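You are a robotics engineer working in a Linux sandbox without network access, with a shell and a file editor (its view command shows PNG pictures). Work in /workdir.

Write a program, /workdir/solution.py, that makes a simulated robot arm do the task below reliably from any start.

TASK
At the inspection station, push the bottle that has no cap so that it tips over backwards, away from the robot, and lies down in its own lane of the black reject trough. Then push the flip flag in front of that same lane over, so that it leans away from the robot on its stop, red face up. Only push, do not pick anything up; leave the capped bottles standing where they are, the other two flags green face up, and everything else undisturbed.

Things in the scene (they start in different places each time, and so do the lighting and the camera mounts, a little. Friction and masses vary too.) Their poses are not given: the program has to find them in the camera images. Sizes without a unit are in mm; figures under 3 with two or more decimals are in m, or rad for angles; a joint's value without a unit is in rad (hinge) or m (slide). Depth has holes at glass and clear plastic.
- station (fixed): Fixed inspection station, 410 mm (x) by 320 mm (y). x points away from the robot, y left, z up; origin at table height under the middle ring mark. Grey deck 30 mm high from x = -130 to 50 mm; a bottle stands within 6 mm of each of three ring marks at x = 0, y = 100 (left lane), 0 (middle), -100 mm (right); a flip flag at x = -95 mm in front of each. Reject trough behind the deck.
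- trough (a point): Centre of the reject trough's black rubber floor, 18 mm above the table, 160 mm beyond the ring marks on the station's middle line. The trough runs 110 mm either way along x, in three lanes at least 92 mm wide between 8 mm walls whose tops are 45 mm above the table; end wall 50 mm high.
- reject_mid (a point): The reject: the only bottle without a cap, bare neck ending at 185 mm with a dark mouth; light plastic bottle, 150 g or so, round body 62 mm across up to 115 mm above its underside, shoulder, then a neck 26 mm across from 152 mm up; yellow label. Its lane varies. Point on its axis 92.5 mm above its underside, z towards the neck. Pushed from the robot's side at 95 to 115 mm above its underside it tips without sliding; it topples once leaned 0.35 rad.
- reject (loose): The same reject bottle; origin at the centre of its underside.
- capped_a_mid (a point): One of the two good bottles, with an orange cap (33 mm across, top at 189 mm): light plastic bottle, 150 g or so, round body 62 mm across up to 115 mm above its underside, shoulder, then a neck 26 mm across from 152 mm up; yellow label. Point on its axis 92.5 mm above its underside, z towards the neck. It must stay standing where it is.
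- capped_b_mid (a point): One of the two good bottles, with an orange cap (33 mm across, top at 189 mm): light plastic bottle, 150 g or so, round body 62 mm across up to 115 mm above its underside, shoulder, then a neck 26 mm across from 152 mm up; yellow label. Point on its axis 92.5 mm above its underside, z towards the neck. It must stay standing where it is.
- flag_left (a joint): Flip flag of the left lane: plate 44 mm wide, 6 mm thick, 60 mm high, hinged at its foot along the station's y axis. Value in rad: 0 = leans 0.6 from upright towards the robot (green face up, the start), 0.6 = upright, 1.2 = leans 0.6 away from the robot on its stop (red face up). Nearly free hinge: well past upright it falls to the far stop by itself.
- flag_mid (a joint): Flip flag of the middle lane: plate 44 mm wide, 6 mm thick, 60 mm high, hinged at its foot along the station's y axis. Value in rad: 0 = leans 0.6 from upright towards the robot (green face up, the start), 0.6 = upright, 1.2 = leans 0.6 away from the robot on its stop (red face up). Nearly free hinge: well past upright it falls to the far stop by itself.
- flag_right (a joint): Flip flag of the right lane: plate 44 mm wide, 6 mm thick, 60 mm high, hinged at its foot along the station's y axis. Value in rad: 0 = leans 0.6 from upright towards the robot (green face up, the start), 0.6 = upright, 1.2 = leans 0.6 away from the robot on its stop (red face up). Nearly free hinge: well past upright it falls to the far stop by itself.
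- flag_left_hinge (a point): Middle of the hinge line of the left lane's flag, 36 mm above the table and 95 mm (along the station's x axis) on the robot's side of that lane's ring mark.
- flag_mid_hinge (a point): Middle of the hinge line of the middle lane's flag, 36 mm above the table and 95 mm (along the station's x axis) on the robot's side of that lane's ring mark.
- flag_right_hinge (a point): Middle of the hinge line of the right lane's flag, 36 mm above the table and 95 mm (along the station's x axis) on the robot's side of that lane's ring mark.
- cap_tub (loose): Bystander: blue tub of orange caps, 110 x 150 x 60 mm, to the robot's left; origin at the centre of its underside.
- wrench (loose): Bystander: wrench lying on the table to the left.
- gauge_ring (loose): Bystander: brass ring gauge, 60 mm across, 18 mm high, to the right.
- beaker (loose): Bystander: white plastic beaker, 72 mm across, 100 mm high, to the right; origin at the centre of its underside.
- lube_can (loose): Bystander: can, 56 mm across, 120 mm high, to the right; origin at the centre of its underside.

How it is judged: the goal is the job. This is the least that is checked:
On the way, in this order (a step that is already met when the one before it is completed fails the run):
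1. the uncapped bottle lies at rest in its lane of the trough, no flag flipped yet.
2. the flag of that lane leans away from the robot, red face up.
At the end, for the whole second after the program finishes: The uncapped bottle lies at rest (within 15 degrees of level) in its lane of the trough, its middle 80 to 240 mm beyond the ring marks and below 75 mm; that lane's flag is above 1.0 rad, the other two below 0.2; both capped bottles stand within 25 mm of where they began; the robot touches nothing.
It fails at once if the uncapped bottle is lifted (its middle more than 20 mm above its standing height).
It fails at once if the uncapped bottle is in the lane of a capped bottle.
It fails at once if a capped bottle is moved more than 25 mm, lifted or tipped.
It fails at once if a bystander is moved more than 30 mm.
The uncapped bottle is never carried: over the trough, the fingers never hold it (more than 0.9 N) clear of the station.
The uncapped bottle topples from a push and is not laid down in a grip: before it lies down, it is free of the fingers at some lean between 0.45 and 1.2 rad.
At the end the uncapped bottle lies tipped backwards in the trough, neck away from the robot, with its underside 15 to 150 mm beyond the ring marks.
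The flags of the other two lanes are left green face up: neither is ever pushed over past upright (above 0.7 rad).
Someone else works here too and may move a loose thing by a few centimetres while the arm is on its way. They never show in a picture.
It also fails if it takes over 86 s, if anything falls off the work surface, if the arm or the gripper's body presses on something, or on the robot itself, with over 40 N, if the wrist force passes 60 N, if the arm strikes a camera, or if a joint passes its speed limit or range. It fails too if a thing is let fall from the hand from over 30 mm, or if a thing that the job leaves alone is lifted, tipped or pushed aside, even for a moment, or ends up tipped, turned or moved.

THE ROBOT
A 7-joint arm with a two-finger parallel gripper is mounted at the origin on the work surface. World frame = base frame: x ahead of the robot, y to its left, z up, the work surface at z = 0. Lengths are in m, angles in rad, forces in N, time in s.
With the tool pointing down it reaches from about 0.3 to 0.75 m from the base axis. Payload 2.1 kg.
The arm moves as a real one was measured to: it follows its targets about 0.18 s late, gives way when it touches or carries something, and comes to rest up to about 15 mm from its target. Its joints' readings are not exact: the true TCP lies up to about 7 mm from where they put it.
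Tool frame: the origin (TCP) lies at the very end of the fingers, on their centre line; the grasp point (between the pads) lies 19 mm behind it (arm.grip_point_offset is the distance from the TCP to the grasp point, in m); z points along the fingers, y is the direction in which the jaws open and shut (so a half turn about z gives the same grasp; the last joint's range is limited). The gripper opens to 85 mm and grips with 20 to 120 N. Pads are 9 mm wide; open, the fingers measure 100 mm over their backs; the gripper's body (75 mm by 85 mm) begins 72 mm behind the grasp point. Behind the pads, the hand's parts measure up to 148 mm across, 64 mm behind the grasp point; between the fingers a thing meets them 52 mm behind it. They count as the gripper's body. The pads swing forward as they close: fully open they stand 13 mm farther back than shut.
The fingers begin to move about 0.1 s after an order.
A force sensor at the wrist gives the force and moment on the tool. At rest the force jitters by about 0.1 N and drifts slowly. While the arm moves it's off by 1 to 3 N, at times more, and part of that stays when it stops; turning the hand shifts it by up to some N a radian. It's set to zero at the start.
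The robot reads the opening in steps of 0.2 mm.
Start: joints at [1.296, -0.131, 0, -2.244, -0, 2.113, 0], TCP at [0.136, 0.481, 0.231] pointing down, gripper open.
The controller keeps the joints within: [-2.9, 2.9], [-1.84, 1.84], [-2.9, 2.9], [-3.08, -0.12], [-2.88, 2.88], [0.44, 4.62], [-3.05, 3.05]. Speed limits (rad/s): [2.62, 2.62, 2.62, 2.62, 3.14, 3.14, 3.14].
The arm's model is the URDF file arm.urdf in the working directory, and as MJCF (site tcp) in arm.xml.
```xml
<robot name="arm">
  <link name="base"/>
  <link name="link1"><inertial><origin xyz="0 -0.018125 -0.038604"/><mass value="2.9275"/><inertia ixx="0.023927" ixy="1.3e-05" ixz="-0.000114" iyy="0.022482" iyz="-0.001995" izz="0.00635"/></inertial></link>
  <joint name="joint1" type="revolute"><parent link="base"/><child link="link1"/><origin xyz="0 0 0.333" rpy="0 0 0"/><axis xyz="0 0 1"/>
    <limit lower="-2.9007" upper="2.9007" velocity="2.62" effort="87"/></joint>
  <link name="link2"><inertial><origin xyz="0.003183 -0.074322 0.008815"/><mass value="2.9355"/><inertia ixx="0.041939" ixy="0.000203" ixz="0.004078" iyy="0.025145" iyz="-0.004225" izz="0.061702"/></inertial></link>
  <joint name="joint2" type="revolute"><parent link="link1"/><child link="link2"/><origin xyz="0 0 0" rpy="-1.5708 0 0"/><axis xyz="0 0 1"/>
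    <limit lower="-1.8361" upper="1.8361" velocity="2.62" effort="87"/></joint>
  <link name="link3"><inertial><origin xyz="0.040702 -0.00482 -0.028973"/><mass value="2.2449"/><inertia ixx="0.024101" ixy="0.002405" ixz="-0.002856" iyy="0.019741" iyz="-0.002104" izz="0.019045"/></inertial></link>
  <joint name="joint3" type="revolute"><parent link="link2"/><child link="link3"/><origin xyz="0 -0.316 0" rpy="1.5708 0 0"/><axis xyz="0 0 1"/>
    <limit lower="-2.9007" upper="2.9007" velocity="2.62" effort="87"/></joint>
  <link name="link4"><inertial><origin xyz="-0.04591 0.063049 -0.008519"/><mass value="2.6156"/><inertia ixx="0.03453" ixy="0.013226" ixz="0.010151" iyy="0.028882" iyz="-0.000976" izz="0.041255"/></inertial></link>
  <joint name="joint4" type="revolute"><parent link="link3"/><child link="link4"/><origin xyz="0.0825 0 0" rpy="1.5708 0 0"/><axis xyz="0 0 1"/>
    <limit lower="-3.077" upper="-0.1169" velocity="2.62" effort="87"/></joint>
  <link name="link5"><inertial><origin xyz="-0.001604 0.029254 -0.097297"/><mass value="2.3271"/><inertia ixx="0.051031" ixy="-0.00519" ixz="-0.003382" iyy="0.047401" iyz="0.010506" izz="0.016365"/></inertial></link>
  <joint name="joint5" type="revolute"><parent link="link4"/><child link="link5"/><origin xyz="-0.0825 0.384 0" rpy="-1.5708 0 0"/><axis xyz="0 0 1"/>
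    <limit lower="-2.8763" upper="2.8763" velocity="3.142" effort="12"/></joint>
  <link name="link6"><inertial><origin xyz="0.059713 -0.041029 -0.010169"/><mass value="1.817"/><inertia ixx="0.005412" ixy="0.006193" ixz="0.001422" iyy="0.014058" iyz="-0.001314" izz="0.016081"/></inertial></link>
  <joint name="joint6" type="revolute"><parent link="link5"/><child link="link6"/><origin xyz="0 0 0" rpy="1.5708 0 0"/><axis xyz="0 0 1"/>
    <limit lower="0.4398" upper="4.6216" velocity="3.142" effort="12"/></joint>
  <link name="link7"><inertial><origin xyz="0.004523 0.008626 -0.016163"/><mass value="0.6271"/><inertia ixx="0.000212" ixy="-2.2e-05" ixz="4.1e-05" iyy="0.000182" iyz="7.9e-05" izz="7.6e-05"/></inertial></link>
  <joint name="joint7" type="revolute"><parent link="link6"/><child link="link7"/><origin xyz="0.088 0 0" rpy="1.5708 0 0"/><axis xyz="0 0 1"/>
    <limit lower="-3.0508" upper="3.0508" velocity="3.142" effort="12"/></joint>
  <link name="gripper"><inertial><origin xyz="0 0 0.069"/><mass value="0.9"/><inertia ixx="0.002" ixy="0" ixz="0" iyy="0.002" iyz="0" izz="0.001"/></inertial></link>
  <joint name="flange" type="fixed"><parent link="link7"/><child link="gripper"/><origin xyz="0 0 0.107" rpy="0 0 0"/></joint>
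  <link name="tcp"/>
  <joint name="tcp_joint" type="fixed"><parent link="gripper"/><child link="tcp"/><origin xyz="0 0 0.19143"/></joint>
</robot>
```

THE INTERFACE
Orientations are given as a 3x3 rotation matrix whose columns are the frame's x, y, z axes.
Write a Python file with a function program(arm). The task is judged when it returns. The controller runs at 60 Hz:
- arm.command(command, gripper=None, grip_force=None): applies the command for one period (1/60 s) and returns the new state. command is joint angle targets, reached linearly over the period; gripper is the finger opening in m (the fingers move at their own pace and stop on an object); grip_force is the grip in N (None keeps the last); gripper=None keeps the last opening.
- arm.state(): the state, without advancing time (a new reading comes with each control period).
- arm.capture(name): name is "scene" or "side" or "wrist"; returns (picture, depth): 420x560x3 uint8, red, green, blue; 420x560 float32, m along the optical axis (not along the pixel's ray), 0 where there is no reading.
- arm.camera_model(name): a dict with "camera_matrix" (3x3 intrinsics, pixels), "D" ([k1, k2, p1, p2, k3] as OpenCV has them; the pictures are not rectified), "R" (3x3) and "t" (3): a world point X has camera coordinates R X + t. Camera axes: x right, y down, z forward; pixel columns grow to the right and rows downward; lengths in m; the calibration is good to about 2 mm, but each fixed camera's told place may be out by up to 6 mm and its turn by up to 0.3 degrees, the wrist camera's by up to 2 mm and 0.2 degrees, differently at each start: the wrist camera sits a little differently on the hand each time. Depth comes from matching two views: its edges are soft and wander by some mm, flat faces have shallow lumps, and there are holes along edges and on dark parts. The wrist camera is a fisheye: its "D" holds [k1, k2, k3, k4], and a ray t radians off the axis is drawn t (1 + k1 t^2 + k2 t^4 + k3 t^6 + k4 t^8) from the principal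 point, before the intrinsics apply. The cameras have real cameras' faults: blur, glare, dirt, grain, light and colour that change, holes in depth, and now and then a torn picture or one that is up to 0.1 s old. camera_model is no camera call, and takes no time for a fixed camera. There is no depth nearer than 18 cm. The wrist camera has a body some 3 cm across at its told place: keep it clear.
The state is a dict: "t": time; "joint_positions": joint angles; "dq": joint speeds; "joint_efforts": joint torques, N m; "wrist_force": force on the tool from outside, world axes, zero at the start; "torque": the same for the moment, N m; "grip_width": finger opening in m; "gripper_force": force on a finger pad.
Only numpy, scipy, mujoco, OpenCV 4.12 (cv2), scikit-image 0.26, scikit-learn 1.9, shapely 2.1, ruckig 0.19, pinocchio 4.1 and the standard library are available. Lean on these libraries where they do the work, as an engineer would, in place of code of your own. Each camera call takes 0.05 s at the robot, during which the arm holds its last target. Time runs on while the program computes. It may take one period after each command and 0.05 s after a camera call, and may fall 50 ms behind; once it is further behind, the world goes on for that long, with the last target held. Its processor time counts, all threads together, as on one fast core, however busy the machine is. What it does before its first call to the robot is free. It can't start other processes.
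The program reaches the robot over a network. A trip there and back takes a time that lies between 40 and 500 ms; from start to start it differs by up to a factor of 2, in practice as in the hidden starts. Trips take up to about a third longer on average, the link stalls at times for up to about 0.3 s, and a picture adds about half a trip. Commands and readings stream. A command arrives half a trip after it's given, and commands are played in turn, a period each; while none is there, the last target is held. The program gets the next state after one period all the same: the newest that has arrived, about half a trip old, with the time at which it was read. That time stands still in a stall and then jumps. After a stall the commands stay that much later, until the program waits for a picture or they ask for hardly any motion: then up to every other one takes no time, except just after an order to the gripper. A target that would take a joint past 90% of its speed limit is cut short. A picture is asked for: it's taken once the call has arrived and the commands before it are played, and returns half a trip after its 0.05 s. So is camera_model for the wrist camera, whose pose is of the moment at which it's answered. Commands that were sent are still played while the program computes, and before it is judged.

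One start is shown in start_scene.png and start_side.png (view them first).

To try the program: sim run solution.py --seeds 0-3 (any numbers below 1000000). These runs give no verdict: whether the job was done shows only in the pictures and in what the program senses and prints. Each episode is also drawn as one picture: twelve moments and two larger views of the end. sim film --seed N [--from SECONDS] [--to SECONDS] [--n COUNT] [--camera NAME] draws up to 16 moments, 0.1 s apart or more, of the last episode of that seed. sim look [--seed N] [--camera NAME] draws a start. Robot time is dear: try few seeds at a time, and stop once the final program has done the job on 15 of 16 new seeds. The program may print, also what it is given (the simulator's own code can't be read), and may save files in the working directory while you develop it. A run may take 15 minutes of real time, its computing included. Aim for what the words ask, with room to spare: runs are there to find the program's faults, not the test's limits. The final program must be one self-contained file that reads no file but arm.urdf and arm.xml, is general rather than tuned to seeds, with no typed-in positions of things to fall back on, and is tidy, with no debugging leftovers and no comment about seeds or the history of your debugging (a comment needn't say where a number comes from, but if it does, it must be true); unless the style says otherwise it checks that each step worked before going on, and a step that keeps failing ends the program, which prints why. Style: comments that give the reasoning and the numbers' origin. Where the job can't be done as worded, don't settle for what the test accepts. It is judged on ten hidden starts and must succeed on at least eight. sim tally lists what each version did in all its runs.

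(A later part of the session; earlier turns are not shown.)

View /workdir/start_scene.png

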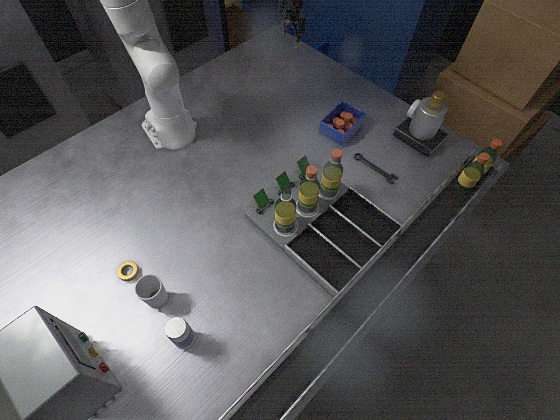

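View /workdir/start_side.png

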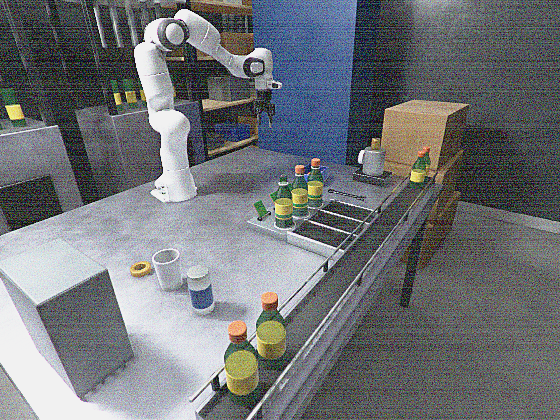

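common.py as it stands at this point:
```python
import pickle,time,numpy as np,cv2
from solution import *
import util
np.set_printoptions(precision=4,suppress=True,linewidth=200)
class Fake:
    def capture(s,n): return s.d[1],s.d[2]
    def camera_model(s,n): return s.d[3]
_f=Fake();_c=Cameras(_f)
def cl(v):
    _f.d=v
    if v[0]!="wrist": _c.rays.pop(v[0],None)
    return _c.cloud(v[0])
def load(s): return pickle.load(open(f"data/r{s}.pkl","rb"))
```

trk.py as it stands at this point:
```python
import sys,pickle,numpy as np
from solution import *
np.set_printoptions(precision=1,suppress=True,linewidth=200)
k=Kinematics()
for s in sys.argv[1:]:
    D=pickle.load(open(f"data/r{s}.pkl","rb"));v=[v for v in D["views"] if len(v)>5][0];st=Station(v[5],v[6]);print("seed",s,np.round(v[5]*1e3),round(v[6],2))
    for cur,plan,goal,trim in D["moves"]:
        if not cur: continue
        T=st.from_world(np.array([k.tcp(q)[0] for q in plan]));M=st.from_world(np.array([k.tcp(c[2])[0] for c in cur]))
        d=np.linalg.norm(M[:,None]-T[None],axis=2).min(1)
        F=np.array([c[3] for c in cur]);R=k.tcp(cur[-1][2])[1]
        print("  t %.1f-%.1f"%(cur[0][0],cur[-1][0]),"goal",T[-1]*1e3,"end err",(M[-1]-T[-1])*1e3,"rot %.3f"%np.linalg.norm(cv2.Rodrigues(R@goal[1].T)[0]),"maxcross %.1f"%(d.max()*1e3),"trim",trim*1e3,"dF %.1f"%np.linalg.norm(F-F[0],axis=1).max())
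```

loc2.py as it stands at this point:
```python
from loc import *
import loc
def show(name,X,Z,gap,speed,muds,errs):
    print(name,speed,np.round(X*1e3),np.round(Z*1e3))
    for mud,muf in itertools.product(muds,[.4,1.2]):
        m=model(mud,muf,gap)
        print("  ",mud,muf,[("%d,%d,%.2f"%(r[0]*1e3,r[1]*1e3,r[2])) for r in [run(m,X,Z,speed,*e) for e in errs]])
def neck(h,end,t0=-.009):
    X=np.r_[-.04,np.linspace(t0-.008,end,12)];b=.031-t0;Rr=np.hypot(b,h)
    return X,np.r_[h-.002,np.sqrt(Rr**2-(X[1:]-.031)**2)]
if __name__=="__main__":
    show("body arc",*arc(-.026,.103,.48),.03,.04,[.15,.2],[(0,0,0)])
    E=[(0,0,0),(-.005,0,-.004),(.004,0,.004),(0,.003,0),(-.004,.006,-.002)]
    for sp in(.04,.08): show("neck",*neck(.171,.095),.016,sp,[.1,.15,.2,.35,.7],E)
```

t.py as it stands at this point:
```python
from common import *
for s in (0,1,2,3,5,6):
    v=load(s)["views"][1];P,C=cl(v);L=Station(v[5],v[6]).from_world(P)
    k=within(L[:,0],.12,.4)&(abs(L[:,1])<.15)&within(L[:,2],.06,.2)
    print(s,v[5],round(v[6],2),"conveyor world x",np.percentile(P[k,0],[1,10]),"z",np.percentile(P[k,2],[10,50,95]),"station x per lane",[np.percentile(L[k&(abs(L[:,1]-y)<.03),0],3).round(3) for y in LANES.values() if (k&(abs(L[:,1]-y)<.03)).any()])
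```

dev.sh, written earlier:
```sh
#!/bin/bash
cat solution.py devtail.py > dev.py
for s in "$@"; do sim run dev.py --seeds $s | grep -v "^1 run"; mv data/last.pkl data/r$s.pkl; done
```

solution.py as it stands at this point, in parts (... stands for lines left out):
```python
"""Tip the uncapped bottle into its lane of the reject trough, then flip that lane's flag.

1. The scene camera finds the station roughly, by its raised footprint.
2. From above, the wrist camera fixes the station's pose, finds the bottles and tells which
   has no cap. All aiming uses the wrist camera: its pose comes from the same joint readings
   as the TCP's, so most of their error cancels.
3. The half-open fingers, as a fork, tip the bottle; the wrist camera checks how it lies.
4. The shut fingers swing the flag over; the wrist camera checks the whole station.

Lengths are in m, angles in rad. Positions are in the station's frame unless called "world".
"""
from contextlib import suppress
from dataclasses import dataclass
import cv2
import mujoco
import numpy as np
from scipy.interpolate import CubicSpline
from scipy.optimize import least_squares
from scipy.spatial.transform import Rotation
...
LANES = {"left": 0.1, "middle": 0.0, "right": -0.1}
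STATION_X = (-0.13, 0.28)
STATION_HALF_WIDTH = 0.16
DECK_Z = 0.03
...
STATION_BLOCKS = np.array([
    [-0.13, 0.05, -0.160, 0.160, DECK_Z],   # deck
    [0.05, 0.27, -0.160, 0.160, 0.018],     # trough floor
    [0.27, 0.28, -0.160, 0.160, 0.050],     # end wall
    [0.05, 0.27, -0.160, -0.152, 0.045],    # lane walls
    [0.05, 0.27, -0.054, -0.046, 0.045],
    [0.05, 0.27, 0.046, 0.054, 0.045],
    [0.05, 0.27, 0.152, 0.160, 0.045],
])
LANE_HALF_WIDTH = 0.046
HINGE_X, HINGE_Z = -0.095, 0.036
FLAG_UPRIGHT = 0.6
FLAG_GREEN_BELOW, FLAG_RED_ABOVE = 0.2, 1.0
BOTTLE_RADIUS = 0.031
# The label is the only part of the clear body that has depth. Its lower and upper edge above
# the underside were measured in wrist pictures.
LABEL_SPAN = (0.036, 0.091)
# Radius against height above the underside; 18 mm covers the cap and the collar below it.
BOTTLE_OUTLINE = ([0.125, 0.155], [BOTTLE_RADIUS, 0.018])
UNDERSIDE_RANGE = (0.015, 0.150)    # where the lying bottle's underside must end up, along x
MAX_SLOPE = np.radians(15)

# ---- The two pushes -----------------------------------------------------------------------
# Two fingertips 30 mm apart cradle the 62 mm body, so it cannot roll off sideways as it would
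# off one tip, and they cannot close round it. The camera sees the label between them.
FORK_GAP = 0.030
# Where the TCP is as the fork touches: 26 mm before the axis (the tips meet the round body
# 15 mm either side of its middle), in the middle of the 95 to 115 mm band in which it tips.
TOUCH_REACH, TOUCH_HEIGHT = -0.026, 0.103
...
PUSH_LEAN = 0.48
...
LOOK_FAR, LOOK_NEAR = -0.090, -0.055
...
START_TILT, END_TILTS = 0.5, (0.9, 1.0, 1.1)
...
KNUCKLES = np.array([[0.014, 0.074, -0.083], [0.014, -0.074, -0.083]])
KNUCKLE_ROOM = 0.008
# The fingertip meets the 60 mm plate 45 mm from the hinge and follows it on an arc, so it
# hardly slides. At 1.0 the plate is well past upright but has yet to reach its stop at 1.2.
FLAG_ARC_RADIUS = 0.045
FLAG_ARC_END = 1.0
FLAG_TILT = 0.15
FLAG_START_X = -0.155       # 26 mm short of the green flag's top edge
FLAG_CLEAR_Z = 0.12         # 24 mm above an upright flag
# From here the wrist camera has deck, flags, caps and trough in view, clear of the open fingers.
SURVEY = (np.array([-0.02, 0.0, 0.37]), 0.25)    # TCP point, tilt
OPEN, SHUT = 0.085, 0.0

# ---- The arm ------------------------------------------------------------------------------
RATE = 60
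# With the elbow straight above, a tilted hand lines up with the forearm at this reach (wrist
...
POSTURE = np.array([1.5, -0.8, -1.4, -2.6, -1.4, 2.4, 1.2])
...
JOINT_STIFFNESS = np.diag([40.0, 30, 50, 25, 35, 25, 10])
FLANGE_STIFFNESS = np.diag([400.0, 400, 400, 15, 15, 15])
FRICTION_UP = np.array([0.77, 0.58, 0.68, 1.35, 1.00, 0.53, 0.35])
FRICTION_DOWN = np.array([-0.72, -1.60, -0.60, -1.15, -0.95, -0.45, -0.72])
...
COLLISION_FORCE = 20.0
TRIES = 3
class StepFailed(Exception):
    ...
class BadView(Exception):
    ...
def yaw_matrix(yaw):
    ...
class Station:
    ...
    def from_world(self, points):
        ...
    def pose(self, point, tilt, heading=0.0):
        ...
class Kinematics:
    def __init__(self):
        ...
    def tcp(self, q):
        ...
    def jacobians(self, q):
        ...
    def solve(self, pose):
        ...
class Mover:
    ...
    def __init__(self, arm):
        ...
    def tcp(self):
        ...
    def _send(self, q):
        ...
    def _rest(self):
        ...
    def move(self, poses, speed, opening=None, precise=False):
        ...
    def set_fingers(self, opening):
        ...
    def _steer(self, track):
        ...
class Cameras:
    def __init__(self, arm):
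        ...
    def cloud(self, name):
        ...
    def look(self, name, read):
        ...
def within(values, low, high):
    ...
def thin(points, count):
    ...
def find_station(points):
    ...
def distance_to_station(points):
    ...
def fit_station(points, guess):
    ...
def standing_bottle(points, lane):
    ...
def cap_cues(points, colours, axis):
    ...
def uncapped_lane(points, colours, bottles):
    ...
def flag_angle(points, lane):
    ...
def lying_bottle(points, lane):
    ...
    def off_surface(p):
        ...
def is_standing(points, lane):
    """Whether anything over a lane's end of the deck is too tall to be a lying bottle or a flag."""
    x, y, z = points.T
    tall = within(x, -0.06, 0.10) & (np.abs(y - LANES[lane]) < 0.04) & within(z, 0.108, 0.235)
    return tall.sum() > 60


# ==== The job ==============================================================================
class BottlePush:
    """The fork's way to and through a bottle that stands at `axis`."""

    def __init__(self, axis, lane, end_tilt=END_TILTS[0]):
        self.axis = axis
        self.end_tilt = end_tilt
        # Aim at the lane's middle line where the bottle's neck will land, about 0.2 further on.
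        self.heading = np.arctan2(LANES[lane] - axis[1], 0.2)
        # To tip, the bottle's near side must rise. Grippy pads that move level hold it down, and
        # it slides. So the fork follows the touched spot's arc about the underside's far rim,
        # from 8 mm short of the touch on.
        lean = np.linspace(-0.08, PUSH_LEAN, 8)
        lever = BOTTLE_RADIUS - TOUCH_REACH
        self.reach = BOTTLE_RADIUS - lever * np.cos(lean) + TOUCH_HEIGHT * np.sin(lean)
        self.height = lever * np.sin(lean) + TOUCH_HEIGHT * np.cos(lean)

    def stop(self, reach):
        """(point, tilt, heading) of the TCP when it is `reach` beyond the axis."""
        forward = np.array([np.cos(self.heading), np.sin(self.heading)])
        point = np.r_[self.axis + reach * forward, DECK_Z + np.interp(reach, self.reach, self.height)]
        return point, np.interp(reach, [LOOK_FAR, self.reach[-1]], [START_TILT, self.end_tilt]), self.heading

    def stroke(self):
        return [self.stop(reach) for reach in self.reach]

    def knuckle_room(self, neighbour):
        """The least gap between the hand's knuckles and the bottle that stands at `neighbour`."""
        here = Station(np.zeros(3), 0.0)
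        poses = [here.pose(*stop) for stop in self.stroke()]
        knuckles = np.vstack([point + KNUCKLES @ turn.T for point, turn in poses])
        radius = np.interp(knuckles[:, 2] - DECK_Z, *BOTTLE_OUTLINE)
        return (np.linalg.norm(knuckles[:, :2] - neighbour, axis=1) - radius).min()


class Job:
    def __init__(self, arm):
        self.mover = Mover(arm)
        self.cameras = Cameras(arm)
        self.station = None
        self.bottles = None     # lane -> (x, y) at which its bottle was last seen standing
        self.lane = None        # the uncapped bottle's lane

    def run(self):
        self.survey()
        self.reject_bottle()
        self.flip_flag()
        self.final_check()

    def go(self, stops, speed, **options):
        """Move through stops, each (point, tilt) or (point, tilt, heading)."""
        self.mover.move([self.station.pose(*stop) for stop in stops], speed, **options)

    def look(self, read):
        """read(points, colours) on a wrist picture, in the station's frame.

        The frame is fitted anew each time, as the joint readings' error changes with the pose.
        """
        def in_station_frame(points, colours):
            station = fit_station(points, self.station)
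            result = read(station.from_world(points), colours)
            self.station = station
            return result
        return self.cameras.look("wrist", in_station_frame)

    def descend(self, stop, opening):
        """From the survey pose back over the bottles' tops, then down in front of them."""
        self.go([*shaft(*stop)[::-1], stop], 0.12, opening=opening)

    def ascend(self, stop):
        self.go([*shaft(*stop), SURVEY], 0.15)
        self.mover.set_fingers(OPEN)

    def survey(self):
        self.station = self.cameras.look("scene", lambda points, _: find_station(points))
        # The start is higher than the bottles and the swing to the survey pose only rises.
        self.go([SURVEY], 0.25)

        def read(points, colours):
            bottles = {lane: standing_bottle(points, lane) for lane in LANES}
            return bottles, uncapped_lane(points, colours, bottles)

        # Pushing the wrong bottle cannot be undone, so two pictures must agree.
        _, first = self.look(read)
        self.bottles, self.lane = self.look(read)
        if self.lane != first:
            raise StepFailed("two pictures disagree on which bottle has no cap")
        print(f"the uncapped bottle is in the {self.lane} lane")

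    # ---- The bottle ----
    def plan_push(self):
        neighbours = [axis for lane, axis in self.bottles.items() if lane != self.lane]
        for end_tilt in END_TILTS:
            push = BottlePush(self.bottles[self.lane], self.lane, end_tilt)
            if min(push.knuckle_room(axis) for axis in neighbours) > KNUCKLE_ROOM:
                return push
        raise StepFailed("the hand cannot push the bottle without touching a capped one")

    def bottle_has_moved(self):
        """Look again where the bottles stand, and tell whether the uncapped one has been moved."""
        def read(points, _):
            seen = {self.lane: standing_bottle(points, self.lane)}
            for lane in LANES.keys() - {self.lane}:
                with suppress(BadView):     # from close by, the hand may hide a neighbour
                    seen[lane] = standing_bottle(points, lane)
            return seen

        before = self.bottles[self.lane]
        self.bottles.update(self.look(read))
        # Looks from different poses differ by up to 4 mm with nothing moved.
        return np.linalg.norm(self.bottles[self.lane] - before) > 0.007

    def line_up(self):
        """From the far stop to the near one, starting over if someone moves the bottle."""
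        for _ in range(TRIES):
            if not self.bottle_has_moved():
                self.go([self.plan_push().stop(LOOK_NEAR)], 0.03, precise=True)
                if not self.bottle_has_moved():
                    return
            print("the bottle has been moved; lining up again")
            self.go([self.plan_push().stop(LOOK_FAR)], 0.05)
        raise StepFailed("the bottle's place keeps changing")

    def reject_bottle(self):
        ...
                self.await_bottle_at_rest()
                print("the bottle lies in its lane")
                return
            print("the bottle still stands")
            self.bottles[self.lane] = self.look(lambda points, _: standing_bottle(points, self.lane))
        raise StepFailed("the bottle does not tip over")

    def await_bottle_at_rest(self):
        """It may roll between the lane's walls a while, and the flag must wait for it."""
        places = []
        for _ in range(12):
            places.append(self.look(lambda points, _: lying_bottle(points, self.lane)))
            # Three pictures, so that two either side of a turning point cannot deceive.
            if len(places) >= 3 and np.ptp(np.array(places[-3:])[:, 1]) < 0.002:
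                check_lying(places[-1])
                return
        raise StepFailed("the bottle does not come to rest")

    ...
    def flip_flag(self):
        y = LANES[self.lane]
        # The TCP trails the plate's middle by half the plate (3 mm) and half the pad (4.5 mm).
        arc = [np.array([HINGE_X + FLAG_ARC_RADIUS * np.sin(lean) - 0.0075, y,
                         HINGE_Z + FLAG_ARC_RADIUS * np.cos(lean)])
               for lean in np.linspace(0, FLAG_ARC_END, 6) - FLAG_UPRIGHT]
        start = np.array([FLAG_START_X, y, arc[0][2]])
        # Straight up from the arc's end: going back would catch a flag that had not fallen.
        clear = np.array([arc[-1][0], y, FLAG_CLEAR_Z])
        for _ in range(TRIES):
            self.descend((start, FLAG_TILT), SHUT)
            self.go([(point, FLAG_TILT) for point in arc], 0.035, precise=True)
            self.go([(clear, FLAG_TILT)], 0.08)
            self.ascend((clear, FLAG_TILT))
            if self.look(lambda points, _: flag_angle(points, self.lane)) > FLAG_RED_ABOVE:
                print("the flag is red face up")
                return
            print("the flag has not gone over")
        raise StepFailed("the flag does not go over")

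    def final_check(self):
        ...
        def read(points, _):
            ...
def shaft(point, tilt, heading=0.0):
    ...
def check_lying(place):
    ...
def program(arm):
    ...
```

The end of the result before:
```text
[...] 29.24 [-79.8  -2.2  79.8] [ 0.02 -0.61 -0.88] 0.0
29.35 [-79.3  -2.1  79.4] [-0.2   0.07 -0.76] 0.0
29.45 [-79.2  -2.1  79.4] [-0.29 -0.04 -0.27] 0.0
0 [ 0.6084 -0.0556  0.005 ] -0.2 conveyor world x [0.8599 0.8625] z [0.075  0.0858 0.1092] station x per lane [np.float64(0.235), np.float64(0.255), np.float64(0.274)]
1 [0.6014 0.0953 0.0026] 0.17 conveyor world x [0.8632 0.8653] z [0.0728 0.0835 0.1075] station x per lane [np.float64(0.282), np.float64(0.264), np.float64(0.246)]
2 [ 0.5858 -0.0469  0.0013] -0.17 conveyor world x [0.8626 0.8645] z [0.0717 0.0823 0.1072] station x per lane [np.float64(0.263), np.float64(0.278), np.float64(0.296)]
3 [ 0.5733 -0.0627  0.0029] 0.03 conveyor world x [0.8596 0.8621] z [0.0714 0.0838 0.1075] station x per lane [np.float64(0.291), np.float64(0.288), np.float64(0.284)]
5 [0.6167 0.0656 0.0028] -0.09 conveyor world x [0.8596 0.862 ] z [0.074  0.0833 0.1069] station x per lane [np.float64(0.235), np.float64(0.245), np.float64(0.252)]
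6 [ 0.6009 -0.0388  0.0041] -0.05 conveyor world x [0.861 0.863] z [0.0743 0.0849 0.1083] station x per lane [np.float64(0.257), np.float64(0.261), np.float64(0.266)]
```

```bash
cd /workdir; python - <<'E'
s=open("solution.py").read()
a=s.index("# ---- The two pushes");b=s.index("# From here the wrist camera")
s=s[:a]+'''# ---- The pushes ---------------------------------------------------------------------------
# The bottle is pushed with the fingers part open, as a fork: two tips cradle a round thing that
# would roll off one, and they are too close together to close round it.
#
# Pushed at height h it tips rather than slides only if the deck's friction exceeds 31 mm / h.
# On this deck it slid when pushed at 100 to 115 mm, so it is tipped by the neck, where 0.18
# is enough and where the hand passes above the neighbours' caps.
NECK_GAP, NECK_HEIGHT = 0.016, 0.171
NECK_TOUCH = -0.010         # TCP before the axis at the touch: tips 8 mm aside on a 13 mm radius
NECK_LOOK = -0.055          # where the hand stops for a last look, 24 mm clear of the body
# The bottle topples with the TCP 53 mm beyond where its axis stood. The rest of the stroke
# allows for it sliding first.
NECK_END = 0.085
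# On a slippery deck the underside skids back as the bottle falls, and could end up short of
# the trough. So a low push first slides the axis to here, where the far rim is still 7 mm
# inside the deck's edge.
TIPPING_X = 0.012
BODY_GAP, BODY_HEIGHT = 0.030, 0.065
BODY_TOUCH = -0.028         # tips 15 mm aside on a 31 mm radius
BODY_LOOK = -0.080          # clear even of a bottle that was moved 45 mm towards the robot
# The hand leans back towards the robot, which keeps all but the fingertips off the bottles.
PUSH_TILT = 0.55
# The hand's widest parts in the tool frame: 148 mm across, 83 mm behind the TCP. Their front
# edge is taken to be 14 mm off the hand's middle plane.
KNUCKLES = np.array([[0.014, 0.074, -0.083], [0.014, -0.074, -0.083]])
KNUCKLE_ROOM = 0.008
# The shut fingers reach 14 mm down past the flag's top edge and move on that edge's arc, so
# the grippy pads do not rub and jam. The arc starts before the touch at -0.6 from upright; its
# end leaves the plate near 1.0, well past upright but short of its stop at 1.2.
FLAG_OVERLAP = 0.014
FLAG_ARC = np.linspace(-0.8, 0.3, 7)
FLAG_TILT = 0.15
FLAG_START_X = -0.160       # 31 mm short of the green flag's top edge
FLAG_CLEAR_Z = 0.12         # 24 mm above an upright flag
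'''+s[b:]
s=s.replace("FLAG_UPRIGHT = 0.6","FLAG_HEIGHT, FLAG_UPRIGHT = 0.06, 0.6")
a=s.index("class BottlePush");b=s.index("class Job")
s=s[:a]+'''class PushLine:
    """The line along which the fork pushes a bottle that stands at `axis`."""

    def __init__(self, axis, lane):
        self.axis = axis
        # Aim at the lane's middle line where the bottle's neck will land, about 0.2 further on.
        self.heading = np.arctan2(LANES[lane] - axis[1], 0.2)

    def stop(self, reach, height):
        """(point, tilt, heading) with the TCP `reach` beyond the axis and `height` above the deck."""
        forward = np.array([np.cos(self.heading), np.sin(self.heading)])
        return np.r_[self.axis + reach * forward, DECK_Z + height], PUSH_TILT, self.heading

    def slide_length(self):
        return (TIPPING_X - self.axis[0]) / np.cos(self.heading)

    def slide_stroke(self):
        end = BODY_TOUCH + max(self.slide_length(), 0)
        return [self.stop(reach, BODY_HEIGHT) for reach in np.linspace(BODY_LOOK, end, 4)[1:]]

    def tip_stroke(self):
        """Follow the touched spot's arc about the underside's far rim, so the pads do not drag on it."""
        radius = np.hypot(BOTTLE_RADIUS - NECK_TOUCH, NECK_HEIGHT)
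        return [self.stop(reach, np.sqrt(radius ** 2 - (reach - BOTTLE_RADIUS) ** 2))
                for reach in np.linspace(NECK_TOUCH - 0.015, NECK_END, 7)]

    def knuckle_room(self, neighbour):
        """The least gap, during the slide, between the hand and the bottle at `neighbour`."""
        here = Station(np.zeros(3), 0.0)
        poses = [here.pose(*stop) for stop in self.slide_stroke()]
        knuckles = np.vstack([point + KNUCKLES @ turn.T for point, turn in poses])
        radius = np.interp(knuckles[:, 2] - DECK_Z, *BOTTLE_OUTLINE)
        return (np.linalg.norm(knuckles[:, :2] - neighbour, axis=1) - radius).min()


'''+s[b:]
a=s.index("    def plan_push");b=s.index("    def bottle_has_moved")
s=s[:a]+'''    def push_line(self):
        return PushLine(self.bottles[self.lane], self.lane)

'''+s[b:]
a=s.index("    def line_up");b=s.index("    def await_bottle")
s=s[:a]+'''    def line_up(self, reach, height):
        """Look from this stop before the bottle, and follow the bottle if it has been moved."""
        for _ in range(TRIES):
            if not self.bottle_has_moved():
                return self.push_line()
            print("the bottle is not where it was expected; lining up again")
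            self.go([self.push_line().stop(reach, height)], 0.05)
        raise StepFailed("the bottle's place keeps changing")

    def slide_to_tipping_spot(self):
        """From the survey pose; ends with the fork before the bottle's neck."""
        self.descend(self.push_line().stop(BODY_LOOK, BODY_HEIGHT), BODY_GAP)
        line = self.line_up(BODY_LOOK, BODY_HEIGHT)
        room = min(line.knuckle_room(axis) for lane, axis in self.bottles.items() if lane != self.lane)
        if line.slide_length() < 0.002:
            print("the bottle stands near enough to the trough already")
        elif room < KNUCKLE_ROOM:
            print("a capped bottle leaves no room for the low push; tipping the bottle where it is")
        else:
            stroke = line.slide_stroke()
            self.go(stroke, 0.03, precise=True)
            self.bottles[self.lane] = line.stop(line.slide_length(), 0)[0][:2]
        # Draw back before rising. The look that follows checks where the bottle got to.
        line = self.push_line()
        self.go([line.stop(NECK_LOOK, BODY_HEIGHT)], 0.05)
        self.go([line.stop(NECK_LOOK, height) for height in np.linspace(BODY_HEIGHT, NECK_HEIGHT, 4)[1:]],
                0.08, opening=NECK_GAP)

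    def reject_bottle(self):
        self.slide_to_tipping_spot()
        for attempt in range(TRIES):
            if attempt:
                print("the bottle still stands; trying again")
                self.bottles[self.lane] = self.look(lambda points, _: standing_bottle(points, self.lane))
                self.descend(self.push_line().stop(NECK_LOOK, NECK_HEIGHT), NECK_GAP)
            stroke = self.line_up(NECK_LOOK, NECK_HEIGHT).tip_stroke()
            self.go(stroke, 0.06, precise=True)
            self.ascend(stroke[-1])
            if not self.look(lambda points, _: is_standing(points, self.lane)):
                self.await_bottle_at_rest()
                print("the bottle lies in its lane")
                return
        raise StepFailed("the bottle does not tip over")

'''+s[b:]
s=s.replace('''        arc = [np.array([HINGE_X + FLAG_ARC_RADIUS * np.sin(lean) - 0.0075, y,
                         HINGE_Z + FLAG_ARC_RADIUS * np.cos(lean)])
               for lean in np.linspace(0, FLAG_ARC_END, 6) - FLAG_UPRIGHT]
''','''        arc = [np.array([HINGE_X + FLAG_HEIGHT * np.sin(lean) - 0.0075, y,
                         HINGE_Z + FLAG_HEIGHT * np.cos(lean) - FLAG_OVERLAP]) for lean in FLAG_ARC]
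''')
s=s.replace("start = np.array([FLAG_START_X, y, arc[0][2]])","start = np.array([FLAG_START_X, y, arc[0][2] - 0.005])")
s=s.replace('''3. The half-open fingers, as a fork, tip the bottle; the wrist camera checks how it lies.''','''3. The part-open fingers, as a fork, nudge the bottle up to the deck's edge and tip it by its
   neck; the wrist camera checks how it lies.''')
open("solution.py","w").write(s)
E
cat > reach.py <<'E'
from common import *
import itertools
k=Kinematics()
for x,y,a,l in itertools.product([.52,.55,.66],[-.13,.13],[-.3,.3],LANES):
    st=Station(np.array([x,y,0]),a)
    p=PushLine(np.array([0,LANES[l]]),l);f=(np.array([FLAG_START_X,LANES[l],.059]),.15)
    stops=[SURVEY,p.stop(BODY_LOOK,BODY_HEIGHT),*shaft(*p.stop(BODY_LOOK,BODY_HEIGHT)),*p.slide_stroke(),*p.tip_stroke(),*shaft(*p.tip_stroke()[-1]),f,*shaft(*f)]
    for i,s in enumerate(stops):
        try: k.solve(st.pose(*s))
        except StepFailed as e: print(x,y,a,l,i,e)
for ax in ([0,0],[.006,.006],[0,.03],[-.02,.02]):
    print(ax,[round(PushLine(np.array(ax),"middle").knuckle_room(np.array(n))*1e3,1) for n in ([0,.1],[-.006,.094])])
E
python reach.py;  ./dev.sh 2 3 5 | cut -c1-190; python trk.py 5
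```

```text
[0, 0] [np.float64(30.9), np.float64(22.9)]
[0.006, 0.006] [np.float64(25.6), np.float64(18.0)]
[0, 0.03] [np.float64(14.1), np.float64(10.8)]
[-0.02, 0.02] [np.float64(16.8), np.float64(10.7)]
seed 2: ran (40.35 s, 0.72 s of it while the program computed)
  peaks (forces smoothed over 0.04 s; joint_speed as a share of its limit): {'wrist_N': 1.36, 'joint_speed': 0.29}
  printed:
          4.9 ({'left': ([-0.0009,  0.1011]), 'middle': ([-0.004 ,  0.0004]), 'right': ([-0.0015, -0.0998])}, 'middle')
          5.6 ({'left': ([-0.0007,  0.1014]), 'middle': ([-0.0043,  0.0009]), 'right': ([-0.0021, -0.0996])}, 'middle')
    the uncapped bottle is in the middle lane
          9.7 {'middle': ([-0.0034,  0.0036]), 'right': ([-0.0017, -0.0966]), 'left': ([-0.0002,  0.104 ])}
          16.4 {'middle': ([0.0126, 0.0018]), 'right': ([-0.0022, -0.0987]), 'left': ([-0.0009,  0.1016])}
          23.6 False
          24.2 [ 0.0354 -0.01   -0.134 ]
          24.9 [ 0.0363 -0.0105 -0.1379]
          25.6 [ 0.0358 -0.0108 -0.1318]
    the bottle lies in its lane
          38.2 1.1878675842758166
    the flag is red face up
          38.9 (([ 0.0358, -0.0105, -0.1287]), {'left': ((-0.04506221388734684), ([-0.0003,  0.1019])), 'right': ((-0.055728647827037195), ([-0.0025, -0.0984]))})
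    done: the other flags are green and the capped bottles stand where they did
seed 2 drawn, picture: /workdir/pics/film_20_2.png
seed 3: ran (39.56 s, 0.6 s of it while the program computed)
  peaks (forces smoothed over 0.04 s; joint_speed as a share of its limit): {'wrist_N': 1.28, 'joint_speed': 0.27}
  printed:
          4.8 ({'left': ([-0.005 ,  0.0994]), 'middle': ([ 0.0004, -0.0026]), 'right': ([-0.0026, -0.098 ])}, 'right')
          5.4 ({'left': ([-0.0047,  0.0999]), 'middle': ([ 0.0011, -0.0019]), 'right': ([-0.0029, -0.0978])}, 'right')
    the uncapped bottle is in the right lane
          9.6 {'right': ([-0.002, -0.097]), 'left': ([-0.0051,  0.1012]), 'middle': ([ 0.001, -0.001])}
          15.9 {'right': ([ 0.0104, -0.0988]), 'left': ([-0.0059,  0.1002]), 'middle': ([ 0.0004, -0.0026])}
          23.1 False
          23.7 [ 0.0352 -0.1019 -0.121 ]
          24.2 [ 0.0356 -0.1014 -0.1333]
          24.8 [ 0.0353 -0.1018 -0.1269]
    the bottle lies in its lane
          37.6 1.178189510023928
    the flag is red face up
          38.2 (([ 0.0354, -0.1017, -0.1335]), {'left': ((-0.03598843137071435), ([-0.0047,  0.1   ])), 'middle': ((-0.050643686951192216), ([ 0.0005, -0.003 ]))})
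    done: the other flags are green and the capped bottles stand where they did
seed 3 drawn, picture: /workdir/pics/film_21_3.png
seed 5: ran (40.85 s, 0.96 s of it while the program computed)
  peaks (forces smoothed over 0.04 s; joint_speed as a share of its limit): {'wrist_N': 1.49, 'joint_speed': 0.3}
  printed:
          4.8 ({'left': ([-0.0067,  0.0987]), 'middle': ([-0.0065,  0.0037]), 'right': ([-0.0025, -0.096 ])}, 'middle')
          5.6 ({'left': ([-0.0065,  0.0988]), 'middle': ([-0.0062,  0.0043]), 'right': ([-0.003 , -0.0958])}, 'middle')
    the uncapped bottle is in the middle lane
          9.8 {'middle': ([-0.0061,  0.0027]), 'right': ([-0.0023, -0.0968]), 'left': ([-0.0063,  0.0977])}
          16.5 {'middle': ([0.0095, 0.004 ]), 'right': ([-0.0026, -0.096 ]), 'left': ([-0.007 ,  0.0984])}
          23.8 False
          24.5 [ 0.0297 -0.007  -0.1416]
          25.3 [ 0.0294 -0.0077 -0.1345]
          26.1 [ 0.0293 -0.0079 -0.1483]
    the bottle lies in its lane
          38.7 1.1824876286654993
    the flag is red face up
          39.4 (([ 0.0294, -0.0075, -0.1369]), {'left': ((-0.05399960054658266), ([-0.0075,  0.0984])), 'right': ((-0.06505058802000636), ([-0.0025, -0.0958]))})
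    done: the other flags are green and the capped bottles stand where they did
seed 5 drawn, picture: /workdir/pics/film_22_5.png
seed 5 [616.  66.   3.] -0.09
  t 0.7-4.1 goal [-29.3  -3.1 370.6] end err [-0.   1.3 -0.5] rot 0.003 maxcross 6.1 trim [0. 0. 0.] dF 5.2
  t 5.6-9.0 goal [-86.3   5.6  95.2] end err [-2.5  0.6 -0.5] rot 0.003 maxcross 6.8 trim [0. 0. 0.] dF 3.1
  t 9.8-12.5 goal [-20.7   4.   91.9] end err [-0.9  0.8 -0. ] rot 0.004 maxcross 2.7 trim [-0.   0.3 -1.3] dF 1.5
  t 12.6-13.8 goal [-47.7   4.1  91.9] end err [-1.   1.3 -1. ] rot 0.002 maxcross 3.0 trim [-0.   0.3 -1.3] dF 1.8
  t 13.8-15.8 goal [-47.7   4.1 197.9] end err [ 0.7  0.6 -0.5] rot 0.004 maxcross 4.5 trim [-0.   0.3 -1.3] dF 2.4
  t 16.6-19.5 goal [ 91.7   3.5 195.6] end err [-1.   1.5 -1.1] rot 0.004 maxcross 2.7 trim [ 0.2  0.9 -2. ] dF 2.3
  t 19.5-22.1 goal [-22.8   0.6 368.2] end err [-0.2  1.1 -1.1] rot 0.008 maxcross 12.9 trim [ 0.2  0.9 -2. ] dF 6.0
  t 26.1-30.0 goal [-159.9    2.4   58.8] end err [ 0.4  1.8 -0.9] rot 0.005 maxcross 4.4 trim [ 0.2  0.9 -2. ] dF 3.3
  t 30.0-32.9 goal [-84.7   1.8  79.4] end err [0.2 0.6 0. ] rot 0.006 maxcross 1.9 trim [-0.   0.3 -1.8] dF 1.9
  t 32.9-34.2 goal [-84.7   1.8 120. ] end err [1.8 0.4 1.2] rot 0.009 maxcross 2.5 trim [-0.   0.3 -1.8] dF 2.3
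  t 34.2-36.9 goal [-19.9   1.3 370. ] end err [-0.2  0.9 -0.8] rot 0.005 maxcross 5.2 trim [-0.   0.3 -1.8] dF 3.1
```

View /workdir/pics/film_22_5.png

```bash
cd /workdir; sim film --seed 5 --from 17.4 --to 19.0 --n 16 --camera wrist;
```

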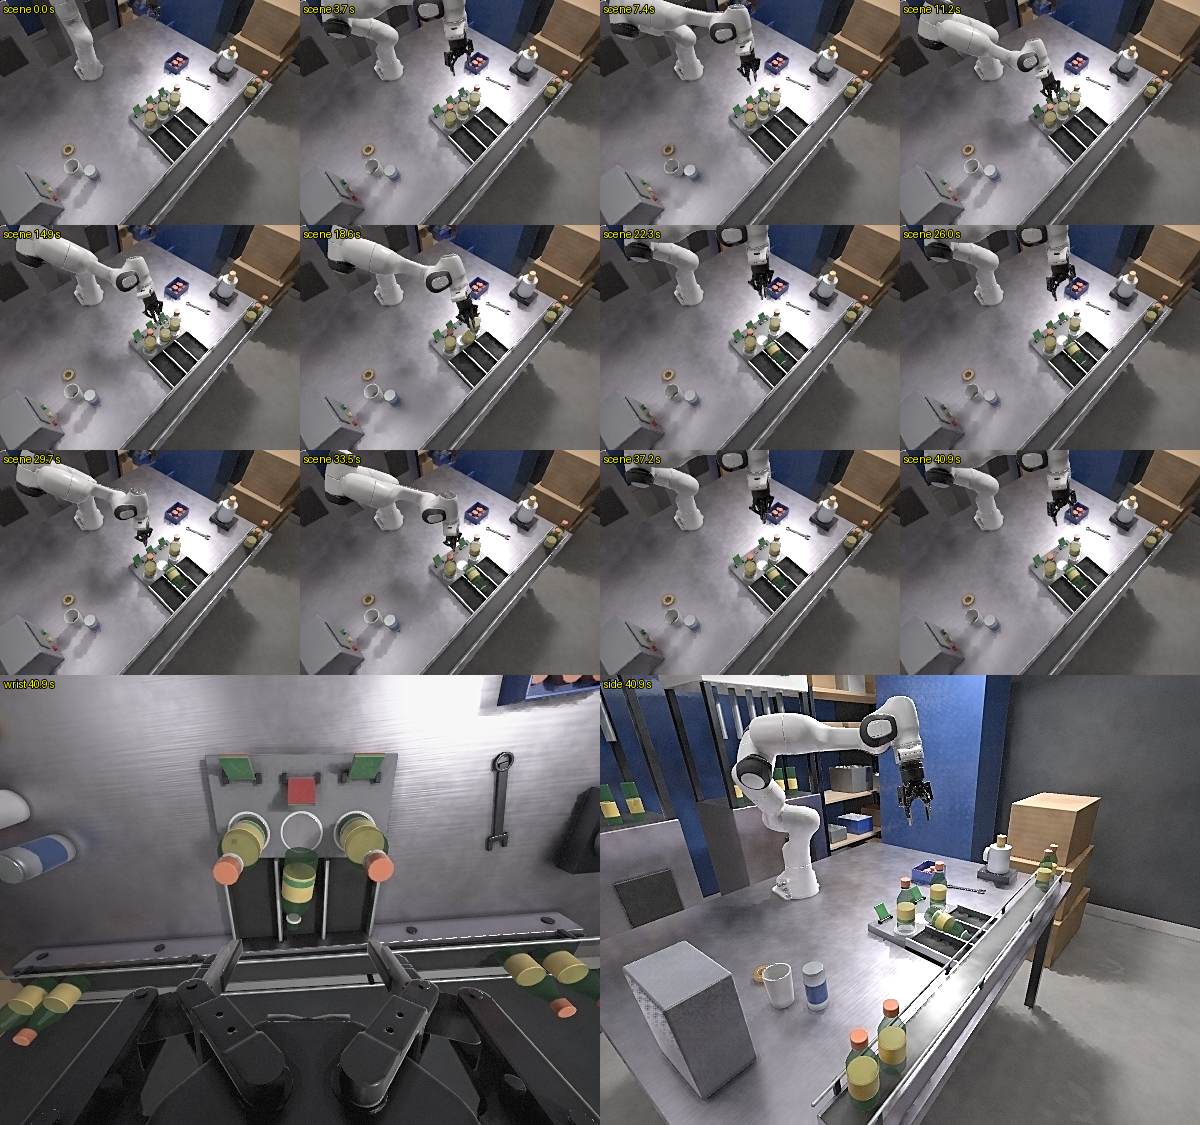

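```text
picture: /workdir/pics/part_2_5.png
```

View /workdir/pics/part_2_5.png

```bash
cd /workdir; cat > loc4.py <<'E'
from loc2 import *
X,Z=neck(.171,.085)
for by,aim in itertools.product((.015,.025,.035),(.1,.2)):
    print(by,aim,[("%d,%d,%.2f"%(r[0]*1e3,r[1]*1e3,r[2])) for mud in (.17,.22,.35) for ey in(-.002,.002) for r in [run(model(mud,.8,.016),X,Z,.06,ey=ey,bx=.014,by=by,head=np.arctan2(-by,aim))]])
E
python loc4.py; cat > t.py <<'E'
from common import *
for s in (0,1,2,3,5,6):
    D=load(s);print(s,"dq rest",max(np.abs(c[4]).max() for m in D["moves"] for c in m[0][-6:]),"rest ticks",[sum(np.array_equal(p,m[1][-1]) for p in m[1]) for m in D["moves"]])
E
python t.py
```

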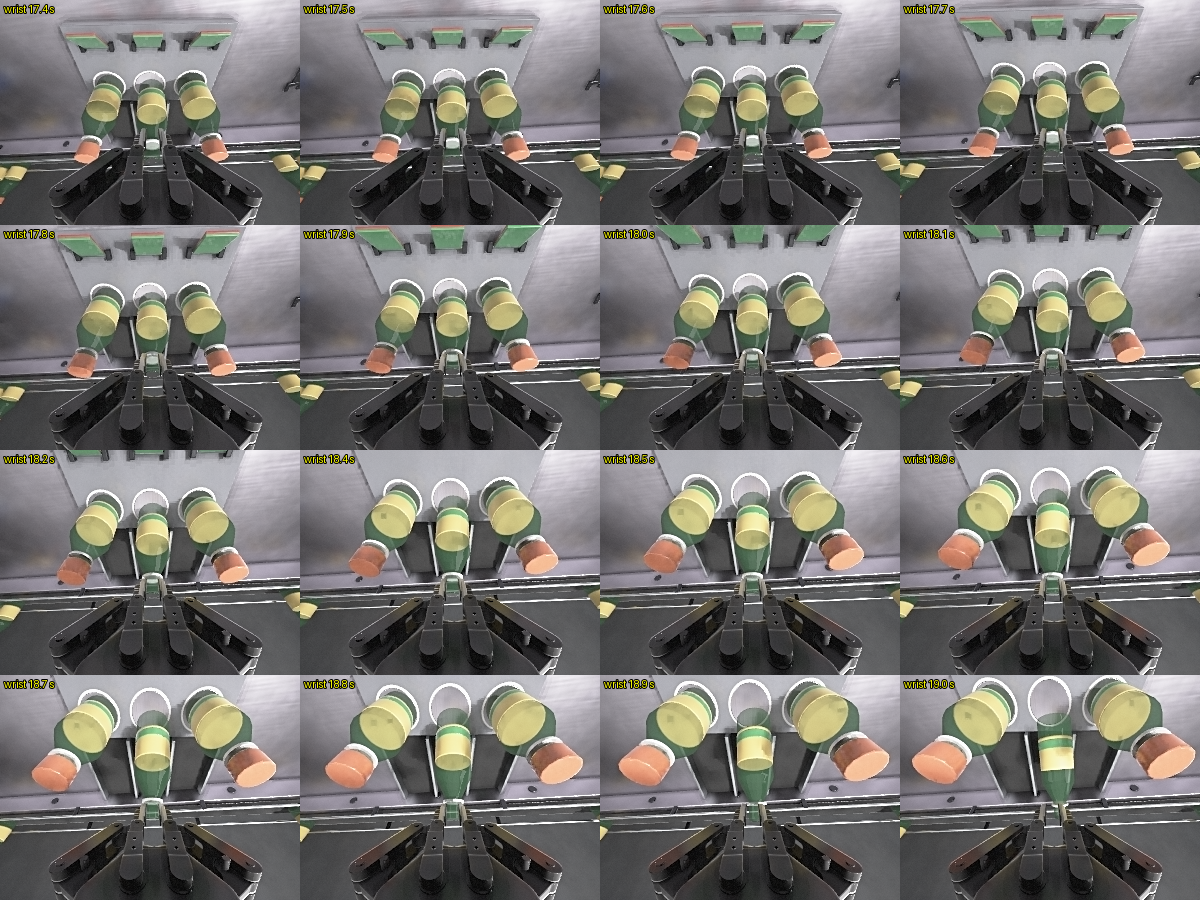

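```text
0.015 0.1 ['33,1,1.70', '30,15,1.70', '42,0,1.69', '39,15,1.69', '52,7,1.68', '50,0,1.68']
0.015 0.2 ['32,6,1.70', '30,14,1.70', '41,6,1.69', '39,14,1.69', '52,4,1.68', '51,14,1.68']
0.025 0.1 ['27,15,1.71', '30,9,1.70', '40,4,1.69', '39,8,1.69', '52,11,1.68', '50,7,1.68']
0.025 0.2 ['29,13,1.70', '30,-8,1.70', '38,8,1.69', '39,-15,1.69', '50,8,1.68', '49,-9,1.68']
0.035 0.1 ['28,0,1.71', '25,11,1.71', '36,0,1.70', '37,4,1.69', '45,-6,1.68', '47,1,1.68']
0.035 0.2 ['28,-11,1.71', '26,-4,1.71', '40,15,1.69', '33,-14,1.70', '48,-15,1.68', '41,-15,1.69']
0 dq rest 0.011613505475251105 rest ticks [48, 40, 41, 37, 42, 48, 38, 46, 37, 49]
1 dq rest 0.010329605288207222 rest ticks [47, 36, 35, 35, 38, 34, 35, 32, 38, 55]
2 dq rest 0.010841600503840415 rest ticks [50, 42, 33, 40, 44, 37, 51, 39, 35, 40, 55]
3 dq rest 0.013078544784835234 rest ticks [46, 47, 31, 38, 42, 34, 55, 36, 32, 48, 51]
5 dq rest 0.011386237584708938 rest ticks [50, 45, 33, 43, 39, 39, 56, 39, 35, 41, 53]
6 dq rest 0.010735016855487322 rest ticks [49, 41, 37, 39, 41, 54, 38, 35, 38, 51]
```

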